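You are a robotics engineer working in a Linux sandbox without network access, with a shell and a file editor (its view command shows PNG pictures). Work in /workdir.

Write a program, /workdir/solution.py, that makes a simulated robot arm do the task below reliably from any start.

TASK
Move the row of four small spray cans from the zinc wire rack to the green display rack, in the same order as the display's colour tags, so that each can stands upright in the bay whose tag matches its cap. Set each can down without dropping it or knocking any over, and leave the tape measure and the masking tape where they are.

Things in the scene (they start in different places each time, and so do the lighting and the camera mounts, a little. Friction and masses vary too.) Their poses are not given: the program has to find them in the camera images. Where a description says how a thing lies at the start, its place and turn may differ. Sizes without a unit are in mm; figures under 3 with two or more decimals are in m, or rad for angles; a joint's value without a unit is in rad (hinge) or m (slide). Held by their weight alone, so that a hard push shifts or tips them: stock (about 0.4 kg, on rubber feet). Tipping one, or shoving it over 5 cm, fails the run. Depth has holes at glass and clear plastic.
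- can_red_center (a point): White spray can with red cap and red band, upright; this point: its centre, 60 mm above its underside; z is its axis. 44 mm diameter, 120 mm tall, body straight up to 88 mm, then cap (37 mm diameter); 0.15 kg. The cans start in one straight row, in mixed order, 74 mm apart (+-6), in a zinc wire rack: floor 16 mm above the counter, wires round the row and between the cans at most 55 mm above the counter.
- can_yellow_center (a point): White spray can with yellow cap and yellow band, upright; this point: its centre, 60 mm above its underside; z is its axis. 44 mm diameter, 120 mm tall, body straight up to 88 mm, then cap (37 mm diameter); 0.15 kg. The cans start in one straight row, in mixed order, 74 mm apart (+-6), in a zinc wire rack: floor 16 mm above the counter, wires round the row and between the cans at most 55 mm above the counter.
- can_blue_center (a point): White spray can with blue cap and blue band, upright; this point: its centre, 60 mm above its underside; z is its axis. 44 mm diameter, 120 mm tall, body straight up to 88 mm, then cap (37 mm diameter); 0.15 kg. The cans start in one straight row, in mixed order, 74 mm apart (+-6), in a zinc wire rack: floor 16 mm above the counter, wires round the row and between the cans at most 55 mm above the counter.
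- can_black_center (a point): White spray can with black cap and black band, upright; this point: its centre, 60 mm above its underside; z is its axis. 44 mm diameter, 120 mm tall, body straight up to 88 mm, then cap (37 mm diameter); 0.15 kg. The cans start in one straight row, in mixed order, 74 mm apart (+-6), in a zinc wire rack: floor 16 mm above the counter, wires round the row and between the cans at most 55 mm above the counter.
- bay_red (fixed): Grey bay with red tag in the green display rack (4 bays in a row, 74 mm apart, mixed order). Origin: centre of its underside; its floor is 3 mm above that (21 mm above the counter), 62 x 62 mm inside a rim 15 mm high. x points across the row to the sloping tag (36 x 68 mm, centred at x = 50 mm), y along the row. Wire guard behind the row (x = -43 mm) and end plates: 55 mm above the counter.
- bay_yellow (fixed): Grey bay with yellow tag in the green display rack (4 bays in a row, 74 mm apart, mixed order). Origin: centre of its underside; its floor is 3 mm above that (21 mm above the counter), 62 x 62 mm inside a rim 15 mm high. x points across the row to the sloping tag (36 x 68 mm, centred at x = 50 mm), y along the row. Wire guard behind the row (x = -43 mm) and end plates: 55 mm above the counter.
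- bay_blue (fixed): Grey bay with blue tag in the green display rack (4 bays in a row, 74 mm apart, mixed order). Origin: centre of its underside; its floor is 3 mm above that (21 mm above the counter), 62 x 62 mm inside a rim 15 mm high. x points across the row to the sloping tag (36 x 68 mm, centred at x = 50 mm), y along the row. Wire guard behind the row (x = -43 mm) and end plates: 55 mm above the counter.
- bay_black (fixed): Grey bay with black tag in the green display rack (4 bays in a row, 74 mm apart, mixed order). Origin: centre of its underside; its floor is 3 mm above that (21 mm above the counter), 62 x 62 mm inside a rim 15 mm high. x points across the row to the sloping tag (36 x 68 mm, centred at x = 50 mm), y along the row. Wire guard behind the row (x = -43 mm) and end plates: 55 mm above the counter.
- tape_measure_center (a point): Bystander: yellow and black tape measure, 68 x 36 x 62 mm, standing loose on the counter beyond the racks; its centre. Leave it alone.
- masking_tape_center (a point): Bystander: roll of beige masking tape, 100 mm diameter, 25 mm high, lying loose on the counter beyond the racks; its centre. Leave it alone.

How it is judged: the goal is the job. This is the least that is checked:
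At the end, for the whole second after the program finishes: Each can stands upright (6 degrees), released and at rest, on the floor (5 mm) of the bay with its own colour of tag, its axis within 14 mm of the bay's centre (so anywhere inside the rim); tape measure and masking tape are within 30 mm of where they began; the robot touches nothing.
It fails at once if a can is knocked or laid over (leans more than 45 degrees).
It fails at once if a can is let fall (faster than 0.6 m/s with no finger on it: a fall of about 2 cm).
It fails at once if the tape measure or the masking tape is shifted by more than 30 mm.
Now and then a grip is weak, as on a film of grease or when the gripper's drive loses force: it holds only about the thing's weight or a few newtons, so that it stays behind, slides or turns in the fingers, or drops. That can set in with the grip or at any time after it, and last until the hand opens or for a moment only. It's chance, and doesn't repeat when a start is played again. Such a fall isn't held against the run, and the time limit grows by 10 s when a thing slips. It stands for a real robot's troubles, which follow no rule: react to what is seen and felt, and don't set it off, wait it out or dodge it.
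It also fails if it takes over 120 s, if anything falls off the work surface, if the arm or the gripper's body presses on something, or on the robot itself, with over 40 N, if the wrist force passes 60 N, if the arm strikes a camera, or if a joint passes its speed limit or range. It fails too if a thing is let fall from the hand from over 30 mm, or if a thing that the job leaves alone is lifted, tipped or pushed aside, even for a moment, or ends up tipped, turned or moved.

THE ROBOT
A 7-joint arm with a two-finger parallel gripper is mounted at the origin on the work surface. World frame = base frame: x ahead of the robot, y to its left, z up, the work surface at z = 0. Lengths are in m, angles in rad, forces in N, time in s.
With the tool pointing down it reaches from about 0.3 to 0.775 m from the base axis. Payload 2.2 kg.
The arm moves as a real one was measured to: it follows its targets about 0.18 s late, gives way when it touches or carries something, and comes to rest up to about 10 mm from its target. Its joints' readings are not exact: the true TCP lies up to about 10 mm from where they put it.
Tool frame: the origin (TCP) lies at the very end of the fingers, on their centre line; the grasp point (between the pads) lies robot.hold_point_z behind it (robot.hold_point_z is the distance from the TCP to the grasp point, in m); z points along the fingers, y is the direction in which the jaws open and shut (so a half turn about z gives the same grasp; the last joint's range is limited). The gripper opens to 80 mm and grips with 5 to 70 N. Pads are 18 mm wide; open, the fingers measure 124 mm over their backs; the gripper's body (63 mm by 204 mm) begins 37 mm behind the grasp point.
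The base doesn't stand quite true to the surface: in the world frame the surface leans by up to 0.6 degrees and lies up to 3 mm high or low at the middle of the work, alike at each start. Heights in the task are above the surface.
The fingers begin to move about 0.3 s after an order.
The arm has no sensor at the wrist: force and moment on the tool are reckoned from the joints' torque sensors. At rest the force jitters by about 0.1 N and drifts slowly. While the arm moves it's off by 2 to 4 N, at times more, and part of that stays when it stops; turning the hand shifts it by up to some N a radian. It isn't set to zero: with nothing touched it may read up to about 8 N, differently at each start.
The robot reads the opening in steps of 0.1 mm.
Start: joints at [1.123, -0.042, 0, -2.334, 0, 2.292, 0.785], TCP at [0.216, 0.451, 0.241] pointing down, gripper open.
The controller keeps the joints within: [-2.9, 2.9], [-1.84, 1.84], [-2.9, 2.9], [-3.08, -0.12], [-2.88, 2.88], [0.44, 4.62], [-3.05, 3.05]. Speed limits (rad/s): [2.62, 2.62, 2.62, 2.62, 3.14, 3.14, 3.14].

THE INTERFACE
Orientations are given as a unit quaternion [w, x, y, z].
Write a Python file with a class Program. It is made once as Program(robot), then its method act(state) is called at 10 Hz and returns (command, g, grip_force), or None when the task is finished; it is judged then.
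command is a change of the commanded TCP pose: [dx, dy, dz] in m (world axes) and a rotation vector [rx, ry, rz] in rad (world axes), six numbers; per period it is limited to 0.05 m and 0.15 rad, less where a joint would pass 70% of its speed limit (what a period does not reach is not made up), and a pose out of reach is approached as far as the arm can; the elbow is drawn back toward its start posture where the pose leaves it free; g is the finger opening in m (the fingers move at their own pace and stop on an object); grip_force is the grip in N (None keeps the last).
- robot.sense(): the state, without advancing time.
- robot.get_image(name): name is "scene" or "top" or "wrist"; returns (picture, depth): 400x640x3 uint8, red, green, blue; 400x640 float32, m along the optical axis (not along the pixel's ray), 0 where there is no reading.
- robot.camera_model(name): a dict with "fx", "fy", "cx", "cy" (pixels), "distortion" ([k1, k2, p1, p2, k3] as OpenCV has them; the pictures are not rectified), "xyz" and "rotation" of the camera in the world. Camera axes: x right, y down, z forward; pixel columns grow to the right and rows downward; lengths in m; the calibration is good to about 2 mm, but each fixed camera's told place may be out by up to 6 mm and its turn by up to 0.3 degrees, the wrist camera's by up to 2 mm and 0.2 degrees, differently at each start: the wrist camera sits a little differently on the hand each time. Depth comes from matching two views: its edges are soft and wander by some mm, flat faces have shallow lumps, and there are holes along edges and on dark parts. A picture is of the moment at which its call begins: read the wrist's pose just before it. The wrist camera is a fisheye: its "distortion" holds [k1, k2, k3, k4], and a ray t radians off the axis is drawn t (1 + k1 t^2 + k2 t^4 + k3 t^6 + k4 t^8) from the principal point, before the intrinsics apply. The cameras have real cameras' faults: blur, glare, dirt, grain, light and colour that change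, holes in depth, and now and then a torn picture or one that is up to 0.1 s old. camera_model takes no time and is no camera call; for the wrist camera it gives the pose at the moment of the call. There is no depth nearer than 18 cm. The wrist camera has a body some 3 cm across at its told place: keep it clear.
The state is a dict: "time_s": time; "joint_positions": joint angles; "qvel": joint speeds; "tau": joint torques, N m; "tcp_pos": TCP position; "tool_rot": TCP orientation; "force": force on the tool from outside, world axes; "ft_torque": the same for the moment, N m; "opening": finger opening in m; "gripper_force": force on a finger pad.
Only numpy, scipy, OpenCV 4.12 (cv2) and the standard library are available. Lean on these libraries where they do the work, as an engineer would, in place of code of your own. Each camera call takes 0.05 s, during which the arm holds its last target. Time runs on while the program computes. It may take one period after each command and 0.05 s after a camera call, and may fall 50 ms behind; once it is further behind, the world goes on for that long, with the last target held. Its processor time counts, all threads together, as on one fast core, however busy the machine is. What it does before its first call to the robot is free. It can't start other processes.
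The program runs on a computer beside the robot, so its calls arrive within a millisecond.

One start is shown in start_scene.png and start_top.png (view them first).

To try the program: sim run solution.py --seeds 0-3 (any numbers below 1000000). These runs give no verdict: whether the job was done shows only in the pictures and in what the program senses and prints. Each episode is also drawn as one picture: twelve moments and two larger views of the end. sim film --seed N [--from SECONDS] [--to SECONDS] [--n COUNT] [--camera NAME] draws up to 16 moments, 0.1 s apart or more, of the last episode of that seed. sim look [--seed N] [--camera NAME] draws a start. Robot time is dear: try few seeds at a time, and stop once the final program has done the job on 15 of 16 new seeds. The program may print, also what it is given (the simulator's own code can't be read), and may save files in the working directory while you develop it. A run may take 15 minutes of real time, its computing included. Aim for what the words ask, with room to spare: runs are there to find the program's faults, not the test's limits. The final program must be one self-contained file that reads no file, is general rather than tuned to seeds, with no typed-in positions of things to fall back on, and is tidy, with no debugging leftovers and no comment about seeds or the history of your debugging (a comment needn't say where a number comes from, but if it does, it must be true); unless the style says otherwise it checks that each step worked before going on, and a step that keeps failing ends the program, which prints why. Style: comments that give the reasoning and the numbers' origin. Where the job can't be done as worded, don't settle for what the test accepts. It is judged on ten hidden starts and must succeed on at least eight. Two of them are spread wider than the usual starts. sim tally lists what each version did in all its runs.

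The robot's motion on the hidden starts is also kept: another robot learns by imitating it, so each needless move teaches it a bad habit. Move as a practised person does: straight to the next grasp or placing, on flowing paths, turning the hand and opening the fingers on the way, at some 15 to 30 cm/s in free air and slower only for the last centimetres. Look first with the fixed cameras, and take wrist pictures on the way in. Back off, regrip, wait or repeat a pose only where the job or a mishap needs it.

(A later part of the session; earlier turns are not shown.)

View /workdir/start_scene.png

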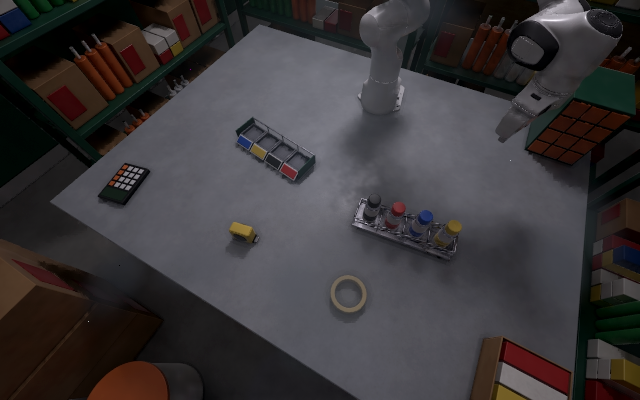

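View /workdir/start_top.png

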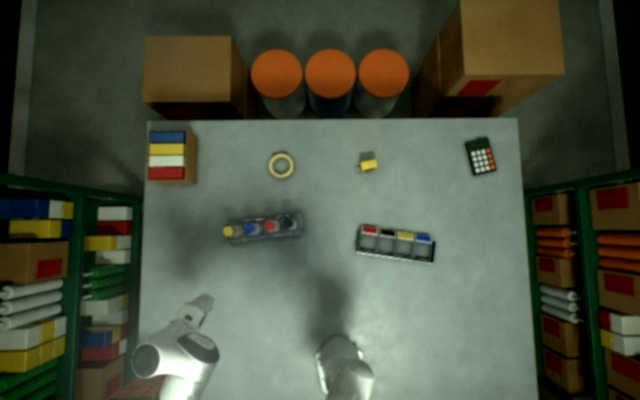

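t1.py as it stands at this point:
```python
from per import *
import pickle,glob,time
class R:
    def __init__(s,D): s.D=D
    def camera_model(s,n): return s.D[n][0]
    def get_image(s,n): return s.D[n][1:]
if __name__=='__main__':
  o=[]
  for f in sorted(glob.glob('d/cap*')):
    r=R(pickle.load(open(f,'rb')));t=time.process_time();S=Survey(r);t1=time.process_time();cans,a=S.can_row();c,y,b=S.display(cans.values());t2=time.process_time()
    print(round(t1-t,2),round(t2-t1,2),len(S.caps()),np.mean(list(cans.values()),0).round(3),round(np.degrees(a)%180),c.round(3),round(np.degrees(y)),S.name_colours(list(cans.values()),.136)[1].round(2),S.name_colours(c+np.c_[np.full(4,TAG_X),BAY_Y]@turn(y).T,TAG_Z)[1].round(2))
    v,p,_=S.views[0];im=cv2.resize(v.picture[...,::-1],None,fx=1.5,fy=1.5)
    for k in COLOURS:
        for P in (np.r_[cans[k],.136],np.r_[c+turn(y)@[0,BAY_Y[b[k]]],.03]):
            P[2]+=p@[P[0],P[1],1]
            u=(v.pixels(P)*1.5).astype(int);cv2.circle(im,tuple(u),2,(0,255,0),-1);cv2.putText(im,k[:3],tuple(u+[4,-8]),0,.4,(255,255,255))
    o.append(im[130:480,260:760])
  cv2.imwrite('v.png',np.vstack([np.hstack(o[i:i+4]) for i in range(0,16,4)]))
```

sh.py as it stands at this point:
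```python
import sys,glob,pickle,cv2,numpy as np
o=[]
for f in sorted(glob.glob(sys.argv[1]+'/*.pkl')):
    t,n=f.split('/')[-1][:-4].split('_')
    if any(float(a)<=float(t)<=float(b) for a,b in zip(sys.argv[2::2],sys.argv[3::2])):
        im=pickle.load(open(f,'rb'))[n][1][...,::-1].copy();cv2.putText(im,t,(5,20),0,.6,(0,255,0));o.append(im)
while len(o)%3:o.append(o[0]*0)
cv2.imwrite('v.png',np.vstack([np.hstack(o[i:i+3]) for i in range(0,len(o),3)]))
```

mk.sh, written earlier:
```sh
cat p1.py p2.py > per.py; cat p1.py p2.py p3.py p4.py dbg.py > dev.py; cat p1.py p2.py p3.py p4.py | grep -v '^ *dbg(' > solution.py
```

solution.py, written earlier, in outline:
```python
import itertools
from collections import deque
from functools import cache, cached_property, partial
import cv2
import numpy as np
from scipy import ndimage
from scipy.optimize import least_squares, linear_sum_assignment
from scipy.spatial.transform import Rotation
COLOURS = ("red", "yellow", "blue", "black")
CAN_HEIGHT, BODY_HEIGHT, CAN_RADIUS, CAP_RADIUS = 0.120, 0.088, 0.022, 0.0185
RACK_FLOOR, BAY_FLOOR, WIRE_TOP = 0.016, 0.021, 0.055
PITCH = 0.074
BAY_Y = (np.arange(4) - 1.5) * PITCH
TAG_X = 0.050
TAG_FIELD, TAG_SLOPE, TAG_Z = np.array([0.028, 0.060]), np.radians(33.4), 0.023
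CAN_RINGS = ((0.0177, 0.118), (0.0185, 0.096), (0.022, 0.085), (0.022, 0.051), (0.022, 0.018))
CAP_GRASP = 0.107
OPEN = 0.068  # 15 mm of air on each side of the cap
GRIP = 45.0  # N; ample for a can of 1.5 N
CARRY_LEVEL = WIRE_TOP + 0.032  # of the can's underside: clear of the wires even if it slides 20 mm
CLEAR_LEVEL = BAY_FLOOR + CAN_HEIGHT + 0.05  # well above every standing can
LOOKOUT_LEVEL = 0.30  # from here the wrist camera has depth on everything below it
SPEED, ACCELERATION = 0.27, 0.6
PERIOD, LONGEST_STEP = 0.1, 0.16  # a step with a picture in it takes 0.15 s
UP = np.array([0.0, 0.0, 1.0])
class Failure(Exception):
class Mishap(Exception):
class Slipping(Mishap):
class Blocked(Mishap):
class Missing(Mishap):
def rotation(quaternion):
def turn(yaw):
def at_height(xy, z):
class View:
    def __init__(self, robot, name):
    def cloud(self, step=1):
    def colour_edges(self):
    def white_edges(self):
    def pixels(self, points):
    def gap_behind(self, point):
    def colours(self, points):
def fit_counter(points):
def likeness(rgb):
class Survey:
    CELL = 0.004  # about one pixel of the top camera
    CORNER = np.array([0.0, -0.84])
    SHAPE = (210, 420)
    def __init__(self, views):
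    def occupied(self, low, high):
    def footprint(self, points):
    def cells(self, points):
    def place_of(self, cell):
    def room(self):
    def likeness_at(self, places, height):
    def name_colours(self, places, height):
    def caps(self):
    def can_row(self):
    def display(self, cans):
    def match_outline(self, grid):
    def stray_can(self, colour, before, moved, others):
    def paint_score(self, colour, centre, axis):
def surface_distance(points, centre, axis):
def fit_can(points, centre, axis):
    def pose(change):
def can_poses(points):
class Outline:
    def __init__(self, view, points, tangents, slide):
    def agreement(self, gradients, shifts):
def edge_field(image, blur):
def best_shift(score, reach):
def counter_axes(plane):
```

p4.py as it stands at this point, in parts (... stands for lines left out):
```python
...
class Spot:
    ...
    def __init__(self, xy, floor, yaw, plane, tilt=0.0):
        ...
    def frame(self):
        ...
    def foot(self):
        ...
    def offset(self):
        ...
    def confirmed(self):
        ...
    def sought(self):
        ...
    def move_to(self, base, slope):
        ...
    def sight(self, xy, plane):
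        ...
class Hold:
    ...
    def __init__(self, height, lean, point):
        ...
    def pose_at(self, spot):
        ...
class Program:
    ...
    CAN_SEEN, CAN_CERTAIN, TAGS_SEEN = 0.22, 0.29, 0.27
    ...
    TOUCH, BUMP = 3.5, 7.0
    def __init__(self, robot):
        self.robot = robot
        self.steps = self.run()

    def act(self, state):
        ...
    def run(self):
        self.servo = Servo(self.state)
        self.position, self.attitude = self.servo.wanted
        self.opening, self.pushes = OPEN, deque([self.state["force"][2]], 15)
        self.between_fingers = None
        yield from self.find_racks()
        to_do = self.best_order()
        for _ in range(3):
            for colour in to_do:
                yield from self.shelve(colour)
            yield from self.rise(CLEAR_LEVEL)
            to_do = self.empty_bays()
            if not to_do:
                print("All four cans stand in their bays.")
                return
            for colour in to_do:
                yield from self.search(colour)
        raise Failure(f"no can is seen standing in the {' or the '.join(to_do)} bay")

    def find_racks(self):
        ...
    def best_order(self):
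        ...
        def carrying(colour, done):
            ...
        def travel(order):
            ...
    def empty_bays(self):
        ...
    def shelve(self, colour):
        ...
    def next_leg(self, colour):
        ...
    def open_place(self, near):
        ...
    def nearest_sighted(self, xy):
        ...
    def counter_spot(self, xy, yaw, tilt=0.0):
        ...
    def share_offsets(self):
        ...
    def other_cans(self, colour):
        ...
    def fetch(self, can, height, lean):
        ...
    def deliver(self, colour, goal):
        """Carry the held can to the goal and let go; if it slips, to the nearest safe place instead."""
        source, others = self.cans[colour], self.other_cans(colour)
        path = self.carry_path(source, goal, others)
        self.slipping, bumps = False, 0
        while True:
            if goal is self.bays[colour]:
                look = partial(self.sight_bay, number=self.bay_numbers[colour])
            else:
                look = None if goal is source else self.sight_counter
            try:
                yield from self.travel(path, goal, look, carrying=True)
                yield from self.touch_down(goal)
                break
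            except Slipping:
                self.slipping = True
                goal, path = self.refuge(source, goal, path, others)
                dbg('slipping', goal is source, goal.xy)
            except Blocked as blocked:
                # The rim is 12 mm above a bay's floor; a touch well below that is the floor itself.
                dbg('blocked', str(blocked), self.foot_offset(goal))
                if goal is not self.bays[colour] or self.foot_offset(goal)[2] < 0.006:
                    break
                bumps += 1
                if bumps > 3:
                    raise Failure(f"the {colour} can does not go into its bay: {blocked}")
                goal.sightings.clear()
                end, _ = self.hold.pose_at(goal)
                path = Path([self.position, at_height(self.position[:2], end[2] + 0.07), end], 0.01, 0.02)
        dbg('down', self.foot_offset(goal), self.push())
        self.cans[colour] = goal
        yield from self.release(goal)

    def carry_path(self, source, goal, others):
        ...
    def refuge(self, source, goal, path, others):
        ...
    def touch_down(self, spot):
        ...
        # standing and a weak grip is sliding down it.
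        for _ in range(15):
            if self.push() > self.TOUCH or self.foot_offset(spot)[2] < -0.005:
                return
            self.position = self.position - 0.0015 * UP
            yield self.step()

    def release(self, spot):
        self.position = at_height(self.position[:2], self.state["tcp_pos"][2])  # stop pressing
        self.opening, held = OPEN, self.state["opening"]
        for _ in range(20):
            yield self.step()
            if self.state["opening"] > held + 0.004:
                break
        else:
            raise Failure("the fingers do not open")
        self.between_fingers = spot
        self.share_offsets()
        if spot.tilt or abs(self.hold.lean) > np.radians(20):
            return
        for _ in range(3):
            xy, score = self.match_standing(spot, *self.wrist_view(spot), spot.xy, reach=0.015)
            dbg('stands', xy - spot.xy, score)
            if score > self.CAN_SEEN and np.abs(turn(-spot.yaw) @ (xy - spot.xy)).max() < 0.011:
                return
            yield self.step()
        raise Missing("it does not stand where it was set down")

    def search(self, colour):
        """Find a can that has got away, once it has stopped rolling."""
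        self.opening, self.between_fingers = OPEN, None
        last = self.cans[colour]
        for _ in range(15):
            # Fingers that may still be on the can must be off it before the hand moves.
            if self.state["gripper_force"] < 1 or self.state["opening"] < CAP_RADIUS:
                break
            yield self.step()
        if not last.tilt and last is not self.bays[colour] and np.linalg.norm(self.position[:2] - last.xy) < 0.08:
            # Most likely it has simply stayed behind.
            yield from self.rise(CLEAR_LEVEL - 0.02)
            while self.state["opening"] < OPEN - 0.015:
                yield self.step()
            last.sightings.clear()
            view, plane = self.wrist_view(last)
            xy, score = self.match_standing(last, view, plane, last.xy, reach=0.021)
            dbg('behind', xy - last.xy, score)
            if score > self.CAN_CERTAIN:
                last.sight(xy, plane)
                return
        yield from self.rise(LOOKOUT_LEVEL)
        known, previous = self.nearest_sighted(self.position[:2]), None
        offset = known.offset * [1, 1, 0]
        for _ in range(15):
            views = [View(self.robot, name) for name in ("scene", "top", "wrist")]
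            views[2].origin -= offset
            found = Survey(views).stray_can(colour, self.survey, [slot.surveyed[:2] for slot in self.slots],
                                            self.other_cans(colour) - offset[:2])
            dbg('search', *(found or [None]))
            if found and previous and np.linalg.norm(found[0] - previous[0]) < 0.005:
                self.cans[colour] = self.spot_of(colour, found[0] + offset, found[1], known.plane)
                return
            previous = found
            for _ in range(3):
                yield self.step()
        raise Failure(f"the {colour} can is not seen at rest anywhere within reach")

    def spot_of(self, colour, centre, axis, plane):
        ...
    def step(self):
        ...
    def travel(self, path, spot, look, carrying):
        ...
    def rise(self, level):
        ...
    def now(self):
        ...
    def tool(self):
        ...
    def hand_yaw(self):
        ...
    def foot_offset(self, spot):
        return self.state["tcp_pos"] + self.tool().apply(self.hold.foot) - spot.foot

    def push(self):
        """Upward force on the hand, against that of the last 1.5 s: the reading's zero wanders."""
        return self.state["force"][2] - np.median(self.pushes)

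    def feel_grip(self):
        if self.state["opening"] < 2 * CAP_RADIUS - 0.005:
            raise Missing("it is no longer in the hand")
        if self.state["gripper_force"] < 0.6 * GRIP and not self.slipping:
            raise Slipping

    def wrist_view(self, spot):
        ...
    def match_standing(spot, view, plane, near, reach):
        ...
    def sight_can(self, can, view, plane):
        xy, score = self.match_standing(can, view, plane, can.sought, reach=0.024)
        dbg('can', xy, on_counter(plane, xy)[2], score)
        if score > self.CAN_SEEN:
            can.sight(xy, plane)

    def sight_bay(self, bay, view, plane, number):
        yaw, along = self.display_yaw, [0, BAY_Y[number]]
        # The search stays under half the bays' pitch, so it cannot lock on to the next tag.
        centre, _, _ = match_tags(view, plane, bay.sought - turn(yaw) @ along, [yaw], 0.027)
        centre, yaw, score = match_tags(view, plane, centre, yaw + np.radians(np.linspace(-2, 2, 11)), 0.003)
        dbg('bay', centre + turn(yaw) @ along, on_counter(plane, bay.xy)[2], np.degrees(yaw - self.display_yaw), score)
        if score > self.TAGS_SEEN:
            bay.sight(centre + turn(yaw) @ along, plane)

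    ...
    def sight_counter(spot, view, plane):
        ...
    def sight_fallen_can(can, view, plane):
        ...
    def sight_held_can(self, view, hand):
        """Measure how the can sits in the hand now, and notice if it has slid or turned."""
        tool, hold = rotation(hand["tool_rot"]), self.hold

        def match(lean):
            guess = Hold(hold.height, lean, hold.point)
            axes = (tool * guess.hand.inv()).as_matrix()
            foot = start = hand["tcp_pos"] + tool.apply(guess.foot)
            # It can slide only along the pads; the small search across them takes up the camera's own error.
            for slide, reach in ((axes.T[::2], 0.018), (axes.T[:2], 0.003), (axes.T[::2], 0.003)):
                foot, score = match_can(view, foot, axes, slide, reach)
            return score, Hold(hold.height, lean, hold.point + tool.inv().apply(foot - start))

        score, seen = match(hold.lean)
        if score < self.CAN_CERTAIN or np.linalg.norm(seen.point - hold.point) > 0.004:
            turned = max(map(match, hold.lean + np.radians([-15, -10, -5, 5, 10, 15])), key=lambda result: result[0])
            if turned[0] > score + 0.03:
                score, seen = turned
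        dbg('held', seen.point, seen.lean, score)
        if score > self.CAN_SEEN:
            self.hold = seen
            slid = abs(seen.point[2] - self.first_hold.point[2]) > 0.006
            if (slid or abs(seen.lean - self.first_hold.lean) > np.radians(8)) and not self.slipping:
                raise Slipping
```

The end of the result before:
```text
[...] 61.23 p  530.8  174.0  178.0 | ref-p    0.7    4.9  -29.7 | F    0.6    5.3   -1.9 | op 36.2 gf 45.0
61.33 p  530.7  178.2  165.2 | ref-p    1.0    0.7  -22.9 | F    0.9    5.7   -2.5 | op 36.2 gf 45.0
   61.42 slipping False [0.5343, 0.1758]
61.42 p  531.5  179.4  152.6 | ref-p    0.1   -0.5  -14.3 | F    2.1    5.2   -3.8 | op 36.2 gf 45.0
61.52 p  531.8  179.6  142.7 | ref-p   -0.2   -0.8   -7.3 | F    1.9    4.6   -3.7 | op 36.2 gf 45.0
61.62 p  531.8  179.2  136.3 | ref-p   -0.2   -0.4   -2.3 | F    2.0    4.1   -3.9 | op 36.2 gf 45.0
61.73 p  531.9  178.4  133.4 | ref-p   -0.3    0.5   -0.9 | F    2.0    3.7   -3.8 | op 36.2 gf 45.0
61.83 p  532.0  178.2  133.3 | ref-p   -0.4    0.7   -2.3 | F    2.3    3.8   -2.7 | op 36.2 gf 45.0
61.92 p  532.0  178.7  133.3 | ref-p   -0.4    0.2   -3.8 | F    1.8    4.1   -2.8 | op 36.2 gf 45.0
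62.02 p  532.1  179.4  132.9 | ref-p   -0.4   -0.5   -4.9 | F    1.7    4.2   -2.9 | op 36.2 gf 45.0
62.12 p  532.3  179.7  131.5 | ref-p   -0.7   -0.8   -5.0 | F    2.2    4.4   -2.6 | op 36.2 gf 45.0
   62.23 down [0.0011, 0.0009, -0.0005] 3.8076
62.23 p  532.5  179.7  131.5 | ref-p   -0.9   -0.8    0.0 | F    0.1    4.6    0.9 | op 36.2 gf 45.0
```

```bash
cd /workdir; cat > t7.py <<'E'
from solution import *
from t1 import R
import pickle,glob,re,time
np.set_printoptions(suppress=True,linewidth=200)
L=np.arange(-6,6.1,1.5)
for d in glob.glob('d/r*'):
    ms=[m for m in (re.match(r' +([\d.]+) held (\[.*?\]) -?0.0 ',l) for l in open(d+'/log')) if m]
    for m in ms[2::6]+[m for m in ms if 56.5<float(m[1])<57.3]:
        D=pickle.load(open(d+'/%06.2f_wrist.pkl'%float(m[1]),'rb'));v=View(R(D),'wrist');tool=rotation(D['st']['tool_rot']);o=[];v.colour_edges;t=time.time()
        for lean in np.radians(L):
            g=Hold(.107,lean,np.array(eval(m[2])));ax=(tool*g.hand.inv()).as_matrix();f=D['st']['tcp_pos']+tool.apply(g.foot)
            for sl,r in ((ax.T[::2],.018),(ax.T[:2],.003),(ax.T[::2],.003)): f,s=match_can(v,f,ax,sl,r)
            o.append(s)
        print(d,m[1],L[np.argmax(o)],np.round(o,2),round((time.time()-t)/9,4))
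E
OPENBLAS_NUM_THREADS=1 python3 t7.py
```

```text
d/r4866932 5.12 0.0 [0.27 0.27 0.3  0.34 0.36 0.33 0.3  0.27 0.27] 0.0054
d/r4866932 11.57 0.0 [0.33 0.33 0.34 0.41 0.44 0.41 0.38 0.35 0.34] 0.0047
d/r4866932 20.02 0.0 [0.27 0.29 0.3  0.37 0.38 0.35 0.31 0.3  0.3 ] 0.0047
d/r4866932 27.68 0.0 [0.31 0.34 0.37 0.43 0.45 0.42 0.37 0.35 0.34] 0.0046
d/r4710522 4.93 0.0 [0.25 0.26 0.3  0.35 0.37 0.32 0.27 0.25 0.25] 0.0043
d/r4710522 11.08 0.0 [0.24 0.25 0.28 0.34 0.34 0.33 0.29 0.29 0.27] 0.0045
d/r4710522 18.23 -1.5 [0.27 0.27 0.3  0.33 0.32 0.33 0.28 0.28 0.27] 0.0043
d/r4710522 26.28 0.0 [0.32 0.32 0.34 0.41 0.44 0.39 0.37 0.36 0.34] 0.0039
d/r4602475 6.97 0.0 [0.29 0.3  0.35 0.41 0.42 0.37 0.33 0.3  0.28] 0.0046
d/r4602475 14.72 -1.5 [0.27 0.3  0.34 0.37 0.35 0.32 0.31 0.28 0.28] 0.0057
d/r4602475 21.57 0.0 [0.27 0.31 0.35 0.4  0.4  0.38 0.35 0.32 0.31] 0.0046
d/r4602475 28.82 0.0 [0.27 0.3  0.34 0.39 0.41 0.35 0.31 0.31 0.3 ] 0.005
d/r4753122 4.82 0.0 [0.3  0.32 0.34 0.39 0.42 0.4  0.34 0.32 0.31] 0.0049
d/r4753122 12.07 0.0 [0.28 0.26 0.29 0.34 0.35 0.35 0.31 0.29 0.3 ] 0.0047
d/r4753122 19.62 0.0 [0.24 0.25 0.28 0.33 0.34 0.33 0.3  0.3  0.31] 0.0048
d/r4753122 26.77 0.0 [0.26 0.26 0.28 0.31 0.34 0.31 0.31 0.29 0.26] 0.005
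d/r4717123 5.26 0.0 [0.33 0.35 0.38 0.44 0.46 0.39 0.35 0.31 0.31] 0.0051
d/r4717123 12.61 0.0 [0.28 0.31 0.34 0.39 0.39 0.35 0.36 0.33 0.32] 0.005
d/r4717123 19.06 0.0 [0.3  0.33 0.4  0.46 0.47 0.39 0.37 0.35 0.34] 0.0049
d/r4717123 26.21 0.0 [0.34 0.35 0.38 0.43 0.48 0.44 0.38 0.37 0.34] 0.0045
d/r5046036 5.74 0.0 [0.29 0.33 0.37 0.42 0.46 0.41 0.37 0.34 0.34] 0.0049
d/r5046036 13.29 -1.5 [0.2  0.21 0.25 0.29 0.27 0.24 0.24 0.22 0.2 ] 0.005
d/r5046036 26.49 0.0 [0.26 0.26 0.3  0.34 0.34 0.31 0.29 0.3  0.29] 0.0046
d/r4791853 6.16 0.0 [0.29 0.28 0.31 0.35 0.4  0.36 0.33 0.32 0.28] 0.0049
d/r4791853 14.61 0.0 [0.27 0.28 0.3  0.36 0.37 0.32 0.3  0.28 0.26] 0.0048
d/r4791853 21.66 -1.5 [0.27 0.29 0.32 0.35 0.33 0.3  0.31 0.28 0.27] 0.0057
d/r4791853 28.11 0.0 [0.29 0.3  0.36 0.41 0.43 0.38 0.34 0.32 0.29] 0.0054
d/r4994297 6.86 0.0 [0.27 0.29 0.34 0.38 0.38 0.35 0.32 0.3  0.26] 0.0049
d/r4994297 14.01 0.0 [0.25 0.27 0.31 0.37 0.39 0.34 0.3  0.28 0.26] 0.0064
d/r4994297 22.61 0.0 [0.31 0.33 0.39 0.42 0.46 0.4  0.36 0.33 0.31] 0.0051
d/r4994297 29.96 -1.5 [0.27 0.27 0.31 0.35 0.34 0.3  0.29 0.27 0.28] 0.0046
d/r4901094 6.04 -1.5 [0.27 0.28 0.31 0.35 0.34 0.3  0.31 0.3  0.28] 0.0052
d/r4901094 14.09 0.0 [0.29 0.3  0.37 0.41 0.44 0.36 0.35 0.33 0.31] 0.0049
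d/r4901094 21.94 0.0 [0.25 0.26 0.31 0.37 0.39 0.33 0.3  0.31 0.3 ] 0.0051
d/r4901094 29.79 0.0 [0.27 0.27 0.31 0.36 0.4  0.34 0.29 0.28 0.27] 0.0045
d/r4837022 6.28 0.0 [0.29 0.28 0.31 0.35 0.35 0.31 0.3  0.29 0.26] 0.0048
d/r4837022 11.22 0.0 [0.24 0.26 0.28 0.34 0.35 0.31 0.28 0.24 0.22] 0.0046
d/r4837022 34.48 0.0 [0.24 0.25 0.28 0.33 0.38 0.33 0.3  0.29 0.26] 0.0048
d/r4837022 46.88 0.0 [0.22 0.23 0.26 0.29 0.31 0.29 0.28 0.27 0.24] 0.0047
d/r4837022 56.88 -3.0 [0.35 0.42 0.43 0.41 0.42 0.4  0.37 0.35 0.32] 0.0047
d/r4837022 67.17 -1.5 [0.35 0.31 0.33 0.36 0.36 0.36 0.34 0.35 0.31] 0.0045
d/r4837022 70.28 0.0 [0.24 0.24 0.3  0.32 0.34 0.33 0.34 0.28 0.29] 0.0051
d/r4837022 56.62 -3.0 [0.35 0.41 0.42 0.4  0.4  0.38 0.36 0.32 0.29] 0.005
d/r4837022 56.88 -3.0 [0.35 0.42 0.43 0.41 0.42 0.4  0.37 0.35 0.32] 0.0051
d/r4837022 57.12 -3.0 [0.34 0.39 0.42 0.4  0.41 0.38 0.33 0.34 0.31] 0.0047
```

```bash
cd /workdir; python3 - <<'E'
s=open('p4.py').read()
a=s.index("        score, seen = match(hold.lean)");b=s.index("        dbg('held'")
s=s[:a]+'''        def best(degrees):
            # A change of lean has to earn its keep, or the grain would set the hand rocking.
            return max(map(match, hold.lean + np.radians(degrees)),
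                       key=lambda result: result[0] - 0.01 * (result[1].lean != hold.lean))

        score, seen = best([-3, 0, 3])
        if score < self.CAN_SEEN or seen.lean != hold.lean or np.linalg.norm(seen.point - hold.point) > 0.005:
            score, seen = best(range(-16, 17, 2))
'''+s[b:]
s=s.replace("""                if goal is not self.bays[colour] or self.foot_offset(goal)[2] < 0.006:""","""                if self.foot_offset(goal)[2] < (0.006 if goal is self.bays[colour] else 0.014):""").replace("can does not go into its bay:","can cannot be set down:")
s=s.replace("""        if score > self.CAN_SEEN:
            can.sight""","""        if score > self.CAN_SEEN * self.strictness():
            can.sight""").replace("if score > self.TAGS_SEEN:","if score > self.TAGS_SEEN * self.strictness():").replace("if score > self.CAN_SEEN and np.abs(turn(-spot.yaw) @ (xy - spot.xy)).max() < 0.011","if score > self.CAN_SEEN * self.strictness() and np.linalg.norm(xy - spot.xy) < 0.012")
s=s.replace('''    def feel_grip(self):''','''    def strictness(self):
        """A faint match is trusted more at rest, where poor light and not blur is the cause."""
        return 0.8 if np.linalg.norm(self.servo.velocity[:3]) < 0.03 else 1.0

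    def feel_grip(self):''')
s=s.replace("""        self.steps = self.run()
""","""        self.state = self.servo = self.pushes = None
        self.position = self.attitude = None  # the wanted pose of the TCP
        self.opening = OPEN
        self.steered = np.zeros(3)  # how far sightings have moved the hand off its planned path
        self.survey = self.display_yaw = self.bay_numbers = None
        self.cans, self.bays = {}, {}  # spots by colour
        self.slots = []  # the spots in the wire rack
        self.hold = self.first_hold = None  # as last seen, and as it was when the fingers closed
        self.slipping = False
        self.between_fingers = None  # the spot of a can just let go of
        self.steps = self.run()
""").replace("""        self.opening, self.pushes = OPEN, deque([self.state["force"][2]], 15)
        self.between_fingers = None
""","""        self.pushes = deque([self.state["force"][2]], 15)
""")
s=s.replace("""            while self.state["opening"] < OPEN - 0.015:
                yield self.step()
""","""            yield from self.open_to(OPEN - 0.015)
""")
s=s.replace("""        self.opening, held = OPEN, self.state["opening"]
        for _ in range(20):
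            yield self.step()
            if self.state["opening"] > held + 0.004:
                break
        else:
            raise Failure("the fingers do not open")
""","""        yield from self.open_to(self.state["opening"] + 0.004)
""").replace("""    def release(self, spot):
""",'''    def open_to(self, width):
        """Open the fingers, but wait only until they have passed the given width."""
        self.opening = OPEN
        for _ in range(20):
            if self.state["opening"] > width:
                return
            yield self.step()
        raise Failure("the fingers do not open")

    def release(self, spot):
        """Let go, and see that a can set upright does stand there."""
''')
open('p4.py','w').write(s)
E
sh mk.sh; OPENBLAS_NUM_THREADS=1 python3 mock.py 1 | tail -3; rm -r d/r*; sim run dev.py --seeds 100-107 | grep -v drawn;  grep -c gate d/r*/log; grep -hE 'stands|slipp|block|search' d/r*/log
```

```text
   grasp h 0.1071 [-0.0007  0.0011  0.    ] [ 0.  0. -1.]
   release 30.5 black [ 0.574 -0.164  0.019] tilt 0.2 low 0.0184
   t 30.5 lowest 0.007 [-1.34 -0.19 -0.33 -2.54 -1.06  1.9  -1.66] [ 1.12  0.57  0.33 -2.    0.82  2.91  0.74] 1.05
seed 100: ran (36.17 s, 0.27 s of it while the program computed)
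  peaks (forces smoothed over 0.04 s; joint_speed as a share of its limit): {'wrist_N': 6.35, 'joint_speed': 0.43}
  printed:
    d/r4913822
    All four cans stand in their bays.
seed 101: ran (30.92 s, 0.32 s of it while the program computed)
  peaks (forces smoothed over 0.04 s; joint_speed as a share of its limit): {'wrist_N': 5.43, 'joint_speed': 0.32}
  printed:
    d/r4951933
    All four cans stand in their bays.
seed 102: ran (35.07 s, 0.32 s of it while the program computed)
  peaks (forces smoothed over 0.04 s; joint_speed as a share of its limit): {'wrist_N': 6.49, 'joint_speed': 0.3}
  printed:
    d/r5057991
    All four cans stand in their bays.
seed 103: ran (38.74 s, 0.24 s of it while the program computed)
  peaks (forces smoothed over 0.04 s; joint_speed as a share of its limit): {'wrist_N': 5.82, 'joint_speed': 0.36}
  printed:
    d/r4834485
    The blue can: it slipped in the fingers and was set down.
    All four cans stand in their bays.
seed 104: ran (30.95 s, 0.35 s of it while the program computed)
  peaks (forces smoothed over 0.04 s; joint_speed as a share of its limit): {'wrist_N': 6.22, 'joint_speed': 0.29}
  printed:
    d/r4753262
    All four cans stand in their bays.
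seed 105: ran (33.32 s, 0.33 s of it while the program computed)
  peaks (forces smoothed over 0.04 s; joint_speed as a share of its limit): {'wrist_N': 6.75, 'joint_speed': 0.39}
  printed:
    d/r4813706
    All four cans stand in their bays.
seed 106: ran (33.96 s, 0.21 s of it while the program computed)
  peaks (forces smoothed over 0.04 s; joint_speed as a share of its limit): {'wrist_N': 5.66, 'joint_speed': 0.37}
  printed:
    d/r4920366
    All four cans stand in their bays.
seed 107: ran (31.53 s, 0.23 s of it while the program computed)
  peaks (forces smoothed over 0.04 s; joint_speed as a share of its limit): {'wrist_N': 8.67, 'joint_speed': 0.34}
  printed:
    d/r4862741
    All four cans stand in their bays.
8 run
d/r4753262/log:2
d/r4813706/log:0
d/r4834485/log:1
d/r4862741/log:3
d/r4913822/log:0
d/r4920366/log:1
d/r4951933/log:0
d/r5057991/log:16
   8.03 stands [0.0006, -0.0003] 0.5799
   14.60 stands [0.0002, -0.0018] 0.3243
   21.75 stands [0.0012, -0.0006] 0.3551
   28.55 stands [0.0006, -0.0003] 0.3605
   7.47 stands [-0.0021, -0.0021] 0.3972
   15.43 stands [-0.0015, -0.0006] 0.4721
   23.48 stands [-0.0024, -0.0003] 0.477
   30.93 stands [-0.0009, -0.0] 0.4927
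   8.94 stands [0.0009, -0.0005] 0.3837
   12.79 slipping True [0.4787, -0.1531]
   14.29 stands [0.0024, 0.0024] 0.4359
   18.89 stands [0.0018, 0.0001] 0.4345
   27.54 stands [0.0015, 0.0004] 0.4873
   36.34 stands [0.0011, 0.0016] 0.4819
   7.23 stands [-0.0013, 0.0003] 0.3876
   13.53 stands [-0.0008, -0.0005] 0.4308
   21.68 stands [-0.0016, -0.0025] 0.3433
   29.13 stands [-0.0013, -0.0012] 0.4837
   7.97 stands [0.0003, -0.0018] 0.4172
   16.72 stands [0.0003, 0.0] 0.3871
   25.67 stands [0.0004, -0.0008] 0.3803
   33.77 stands [-0.0008, -0.0026] 0.3893
   9.21 stands [0.0002, -0.0006] 0.4261
   17.76 stands [0.0006, -0.0004] 0.3767
   21.76 slipping False [0.4785, 0.0825]
   23.96 stands [0.0003, -0.0] 0.3681
   31.56 stands [0.0006, 0.0002] 0.4684
   7.32 stands [0.0008, -0.0015] 0.3295
   14.07 blocked something is in the way [-0.0003, -0.0003, 0.0037]
   14.47 stands [-0.0024, -0.0002] 0.2635
   21.77 stands [-0.0012, -0.0005] 0.4216
   28.52 stands [-0.0012, 0.0001] 0.3604
   8.56 stands [0.0003, 0.0003] 0.3068
   16.22 stands [-0.0015, -0.0007] 0.2929
   24.72 stands [-0.0003, 0.0006] 0.2815
   32.67 stands [-0.0009, -0.0006] 0.2907
```

```bash
cd /workdir; grep '^  ' d/r5057991/log | grep -v held; awk '$1>12.8&&$1<14.6' d/r4951933/log; awk '$1>21.5&&$1<23.6' d/r4920366/log; python3 -c "
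import cv2,glob,numpy as np
I=[cv2.imread(sorted(glob.glob(f'pics/film_*_{s}.png'))[-1])[675:] for s in range(100,108)]
I=[np.hstack([i[:350,200:400],i[100:450,680:1120]]) for i in I]
cv2.imwrite('v2.png',np.vstack([np.hstack(I[i:i+2]) for i in range(0,8,2)]))"; python3 sh.py d/r5057991 2 4 30.5 32
```

View /workdir/v.png

```text
   1.26 can [0.4964, 0.4118] 0.0123 0.2318
   1.51 can [0.4973, 0.4106] 0.0112 0.168
   1.76 can [0.4945, 0.4096] 0.0101 0.1585
   1.91 gate False [0.001, 0.0003] [0.0, 0.0, 0.0]
   2.01 can [0.4935, 0.4095] 0.0098 0.1928
   2.01 gate False [-0.0006, 0.0034] [0.0019, 0.0015, 0.0012]
   2.16 gate False [-0.0022, 0.0043] [0.0008, 0.0006, 0.0005]
   2.26 can [0.4935, 0.4092] 0.0097 0.1907
   3.31 hold [-0.0003, -0.0, -0.0085]
   6.41 bay [0.4738, -0.3122] 0.0056 0.0 0.6134
   6.66 bay [0.4729, -0.3134] 0.0047 0.0 0.731
   6.91 bay [0.4715, -0.3141] 0.0039 -0.4 0.6745
   8.16 down [0.001, 0.0007, -0.002] 6.7004
   8.56 stands [0.0003, 0.0003] 0.3068
   10.71 can [0.4332, 0.1925] 0.0055 0.1286
   10.96 can [0.434, 0.1919] 0.0063 0.2048
   11.21 can [0.4334, 0.1909] 0.0066 0.1762
   11.36 gate False [-0.0009, 0.0038] [0.0, 0.0, 0.0]
   11.46 can [0.4323, 0.1915] 0.0067 0.1662
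   11.46 gate False [0.0005, 0.0025] [0.0, 0.0, 0.0]
   11.61 gate False [0.0004, -0.0003] [0.0, 0.0, 0.0]
   11.71 can [0.4322, 0.1921] 0.0065 0.2038
   11.71 gate False [-0.0007, -0.0014] [0.0009, 0.0002, -0.0003]
   11.86 gate False [-0.0013, 0.0002] [0.0004, 0.0001, -0.0001]
   11.96 can [0.4329, 0.1923] 0.0066 0.2178
   13.01 hold [0.0004, -0.0, -0.008]
   14.67 bay [0.4719, -0.161] 0.006 -0.4 0.4401
   14.92 bay [0.4711, -0.1628] 0.0053 0.4 0.4938
   15.17 bay [0.4695, -0.1637] 0.0046 0.0 0.563
   15.82 down [-0.0014, 0.0014, 0.0002] 3.7816
   16.22 stands [-0.0015, -0.0007] 0.2929
   18.37 can [0.4752, 0.3399] 0.0082 0.1431
   18.62 can [0.4752, 0.3377] 0.0086 0.1851
   18.87 can [0.475, 0.3381] 0.0088 0.2157
   18.87 gate False [-0.0011, 0.0057] [-0.0, 0.0, -0.0]
   19.12 can [0.4748, 0.3385] 0.0088 0.2653
   19.12 gate False [0.0016, -0.0008] [0.0018, -0.0006, -0.0]
   19.27 gate False [0.001, -0.0035] [0.0007, -0.0003, -0.0]
   19.37 can [0.4742, 0.3386] 0.0088 0.2764
   19.62 can [0.4742, 0.3386] 0.0086 0.2905
   20.47 hold [-0.0004, -0.0, -0.0086]
   22.62 bay [0.4699, -0.085] 0.0064 -0.4 0.2327
   22.87 bay [0.4685, -0.0769] 0.0056 0.0 0.2516
   23.12 bay [0.4691, -0.0874] 0.005 0.0 0.3832
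   23.12 gate False [0.0015, -0.0013] [0.0005, 0.0006, -0.0009]
   23.37 bay [0.4688, -0.0877] 0.0047 0.0 0.3748
   24.32 down [0.0007, 0.0, -0.001] 3.6232
   24.72 stands [-0.0003, 0.0006] 0.2815
   26.37 can [0.4574, 0.2689] 0.007 0.1479
   26.62 can [0.4558, 0.2666] 0.0075 0.1249
   26.87 can [0.4571, 0.2668] 0.0077 0.1592
   26.87 gate False [0.0004, 0.0047] [0.0, 0.0, 0.0]
   27.02 gate False [0.0008, 0.0024] [0.0, 0.0, 0.0]
   27.12 can [0.4559, 0.2678] 0.0078 0.2469
   27.12 gate False [0.0024, 0.001] [-0.0015, -0.0004, -0.0001]
   27.27 gate False [0.0015, -0.0006] [-0.0006, -0.0001, -0.0]
   27.37 can [0.4556, 0.2679] 0.0076 0.2086
   27.62 can [0.4562, 0.2677] 0.0076 0.1923
   28.47 hold [-0.0005, -0.0, -0.0075]
   30.72 bay [0.4724, -0.2284] 0.0064 0.0 0.2037
   30.97 bay [0.4712, -0.2383] 0.0051 0.0 0.4526
   31.22 bay [0.4707, -0.2386] 0.0042 -0.4 0.7264
   32.27 down [0.0004, 0.0014, -0.0004] 8.0709
   32.67 stands [-0.0009, -0.0006] 0.2907
12.82 p  435.9   39.9  192.1 | ref-p   36.8   56.5    0.3 | F    3.2   -6.7   -3.4 | op 36.3 gf 44.9 | (0.0, 45.0)
   12.92 held [0.0032, 0.0006, -0.0126] -0.0349 0.3045
12.92 p  450.5   62.5  191.0 | ref-p   45.1   66.7    1.6 | F    2.3   -7.5   -4.5 | op 36.3 gf 44.9 | (0.0, 45.0)
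13.07 p  471.0   92.2  190.6 | ref-p   36.4   56.4    2.1 | F    2.4   -7.3   -3.7 | op 36.3 gf 44.9 | (0.0, 45.0)
   13.17 bay [0.5249, 0.1845] 0.0092 0.4 0.5528
   13.17 held [0.0029, 0.0006, -0.0123] -0.0349 0.3137
13.17 p  484.9  111.7  191.3 | ref-p   32.6   57.1   -5.6 | F    4.1   -7.8   -5.0 | op 36.3 gf 44.9 | (0.0, 45.0)
13.32 p  504.9  144.1  191.8 | ref-p   16.0   32.9  -15.9 | F    3.7   -5.6   -2.8 | op 36.3 gf 44.9 | (0.0, 45.0)
   13.42 bay [0.5252, 0.1848] 0.0093 0.4 0.7345
   13.42 held [0.0029, 0.0012, -0.0123] -0.0349 0.255
13.42 p  512.9  160.5  187.5 | ref-p    8.5   21.7  -32.4 | F    3.4   -7.1   -2.1 | op 36.3 gf 44.9 | (0.0, 45.0)
13.57 p  519.0  177.2  173.9 | ref-p    2.1    5.1  -28.9 | F    3.3   -6.2   -2.4 | op 36.3 gf 44.9 | (0.0, 45.0)
13.67 p  519.5  181.9  161.3 | ref-p    1.5    0.3  -23.4 | F    3.1   -6.5   -2.7 | op 36.3 gf 44.9 | (0.0, 45.0)
13.77 p  519.9  183.6  148.8 | ref-p    1.1   -1.4  -15.8 | F    1.1   -7.5   -4.3 | op 36.3 gf 44.9 | (0.0, 45.0)
13.87 p  520.6  183.2  139.4 | ref-p    0.4   -1.0   -9.9 | F    2.9   -7.3   -4.4 | op 36.3 gf 44.9 | (0.0, 45.0)
13.97 p  521.0  182.2  132.8 | ref-p   -0.1   -0.0   -5.8 | F    4.0   -6.9   -4.1 | op 36.3 gf 44.9 | (0.0, 45.0)
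   14.07 blocked something is in the way [-0.0003, -0.0003, 0.0037]
   14.07 down [-0.0003, -0.0003, 0.0037] 10.9405
14.07 p  521.0  181.8  128.6 | ref-p    0.0    0.4    0.0 | F    0.7   -6.2    7.3 | op 36.3 gf 44.9 | (0.068, 45.0)
14.17 p  521.1  183.0  128.5 | ref-p   -0.1   -0.8    0.1 | F    4.1   -6.9   -1.9 | op 36.3 gf 44.9 | (0.068, 45.0)
14.27 p  521.0  183.4  128.8 | ref-p   -0.1   -1.2   -0.3 | F    3.7   -6.5   -3.5 | op 36.3 gf 44.9 | (0.068, 45.0)
14.37 p  521.1  183.2  128.8 | ref-p   -0.1   -0.9   -0.3 | F    3.5   -6.5   -3.8 | op 36.3 gf 44.9 | (0.068, 45.0)
   14.47 stands [-0.0024, -0.0002] 0.2635
14.47 p  521.3  182.5  128.7 | ref-p   -0.3   -0.3    2.8 | F    2.6   -7.1   -2.1 | op 42.5 gf 0.0 | (0.068, 45.0)
21.56 p  492.2 -120.4  187.8 | ref-p   -4.0   52.3    5.7 | F   -1.6   -2.1   -0.5 | op 36.2 gf 44.9 | (0.0, 45.0)
21.66 p  491.6 -107.0  193.9 | ref-p   -5.8   65.5   -0.2 | F   -0.9   -3.3   -0.1 | op 36.2 gf 44.9 | (0.0, 45.0)
   21.76 slipping False [0.4785, 0.0825]
21.76 p  489.5  -84.2  194.3 | ref-p   -6.0   69.5   -0.5 | F   -1.3   -1.0   -1.1 | op 36.5 gf 24.1 | (0.0, 45.0)
   21.86 held [0.0013, 0.0015, -0.0082] -0.0349 0.3761
21.86 p  487.0  -55.8  192.5 | ref-p   -7.2   80.8    2.2 | F   -1.6   -1.0   -2.6 | op 36.2 gf 45.0 | (0.0, 45.0)
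22.01 p  483.0  -15.0  190.9 | ref-p   -5.3   62.0    3.6 | F   -0.9    0.3   -1.0 | op 36.2 gf 45.0 | (0.0, 45.0)
   22.11 held [0.002, 0.0012, -0.0094] -0.0349 0.3955
22.11 p  480.7    8.2  191.6 | ref-p   -4.9   59.9   -5.9 | F   -1.1   -2.4   -2.4 | op 36.2 gf 45.0 | (0.0, 45.0)
22.26 p  477.6   41.4  193.4 | ref-p   -2.5   34.9  -19.0 | F    0.7   -1.6    0.4 | op 36.2 gf 45.0 | (0.0, 45.0)
   22.36 bay [0.4785, 0.0819] 0.0085 0.0 0.56
   22.36 held [0.0016, 0.0015, -0.0082] -0.0349 0.403
22.36 p  475.9   56.9  190.6 | ref-p   -1.4   23.9  -35.7 | F   -0.1   -0.3   -1.0 | op 36.2 gf 45.0 | (0.0, 45.0)
   22.51 gate False [0.0005, 0.0042] [-0.0001, -0.0, 0.0005]
22.51 p  473.7   73.7  176.3 | ref-p    0.8    7.1  -21.1 | F   -1.3   -0.3   -1.3 | op 36.2 gf 45.0 | (0.0, 45.0)
   22.61 bay [0.4789, 0.0818] 0.0087 0.4 0.5708
   22.61 held [0.0016, 0.0015, -0.0082] -0.0349 0.4217
22.61 p  473.5   79.0  163.8 | ref-p    1.0    1.7  -21.1 | F   -1.9   -0.0   -1.5 | op 36.2 gf 45.0 | (0.0, 45.0)
22.76 p  474.3   80.8  152.7 | ref-p    0.2   -0.1  -15.3 | F    0.6   -0.1    0.5 | op 36.2 gf 45.0 | (0.0, 45.0)
22.86 p  474.7   80.9  147.2 | ref-p   -0.2   -0.3  -13.6 | F   -0.3   -1.0   -0.5 | op 36.2 gf 45.0 | (0.0, 45.0)
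22.96 p  474.6   80.6  139.5 | ref-p   -0.1    0.0   -8.6 | F   -1.0   -1.0   -1.6 | op 36.2 gf 45.0 | (0.0, 45.0)
23.06 p  474.5   80.2  133.6 | ref-p    0.0    0.4   -3.4 | F   -0.1   -1.2   -1.5 | op 36.2 gf 45.0 | (0.0, 45.0)
23.16 p  474.4   80.2  129.5 | ref-p    0.2    0.4   -0.9 | F   -0.5   -0.5   -2.2 | op 36.2 gf 45.0 | (0.0, 45.0)
23.26 p  474.6   80.5  129.4 | ref-p   -0.1    0.1   -2.2 | F   -0.8   -0.9   -1.1 | op 36.2 gf 45.0 | (0.0, 45.0)
23.36 p  474.7   80.6  129.4 | ref-p   -0.2    0.1   -3.7 | F   -1.0   -0.7    0.2 | op 36.2 gf 45.0 | (0.0, 45.0)
23.46 p  474.7   80.7  129.3 | ref-p   -0.2   -0.1   -5.1 | F   -1.5   -0.8    1.7 | op 36.2 gf 45.0 | (0.0, 45.0)
   23.56 down [0.0002, 0.0005, 0.001] 4.9407
23.56 p  474.8   81.1  129.2 | ref-p   -0.2   -0.5    0.0 | F   -2.3   -0.9    3.9 | op 36.2 gf 45.0 | (0.068, 45.0)
```

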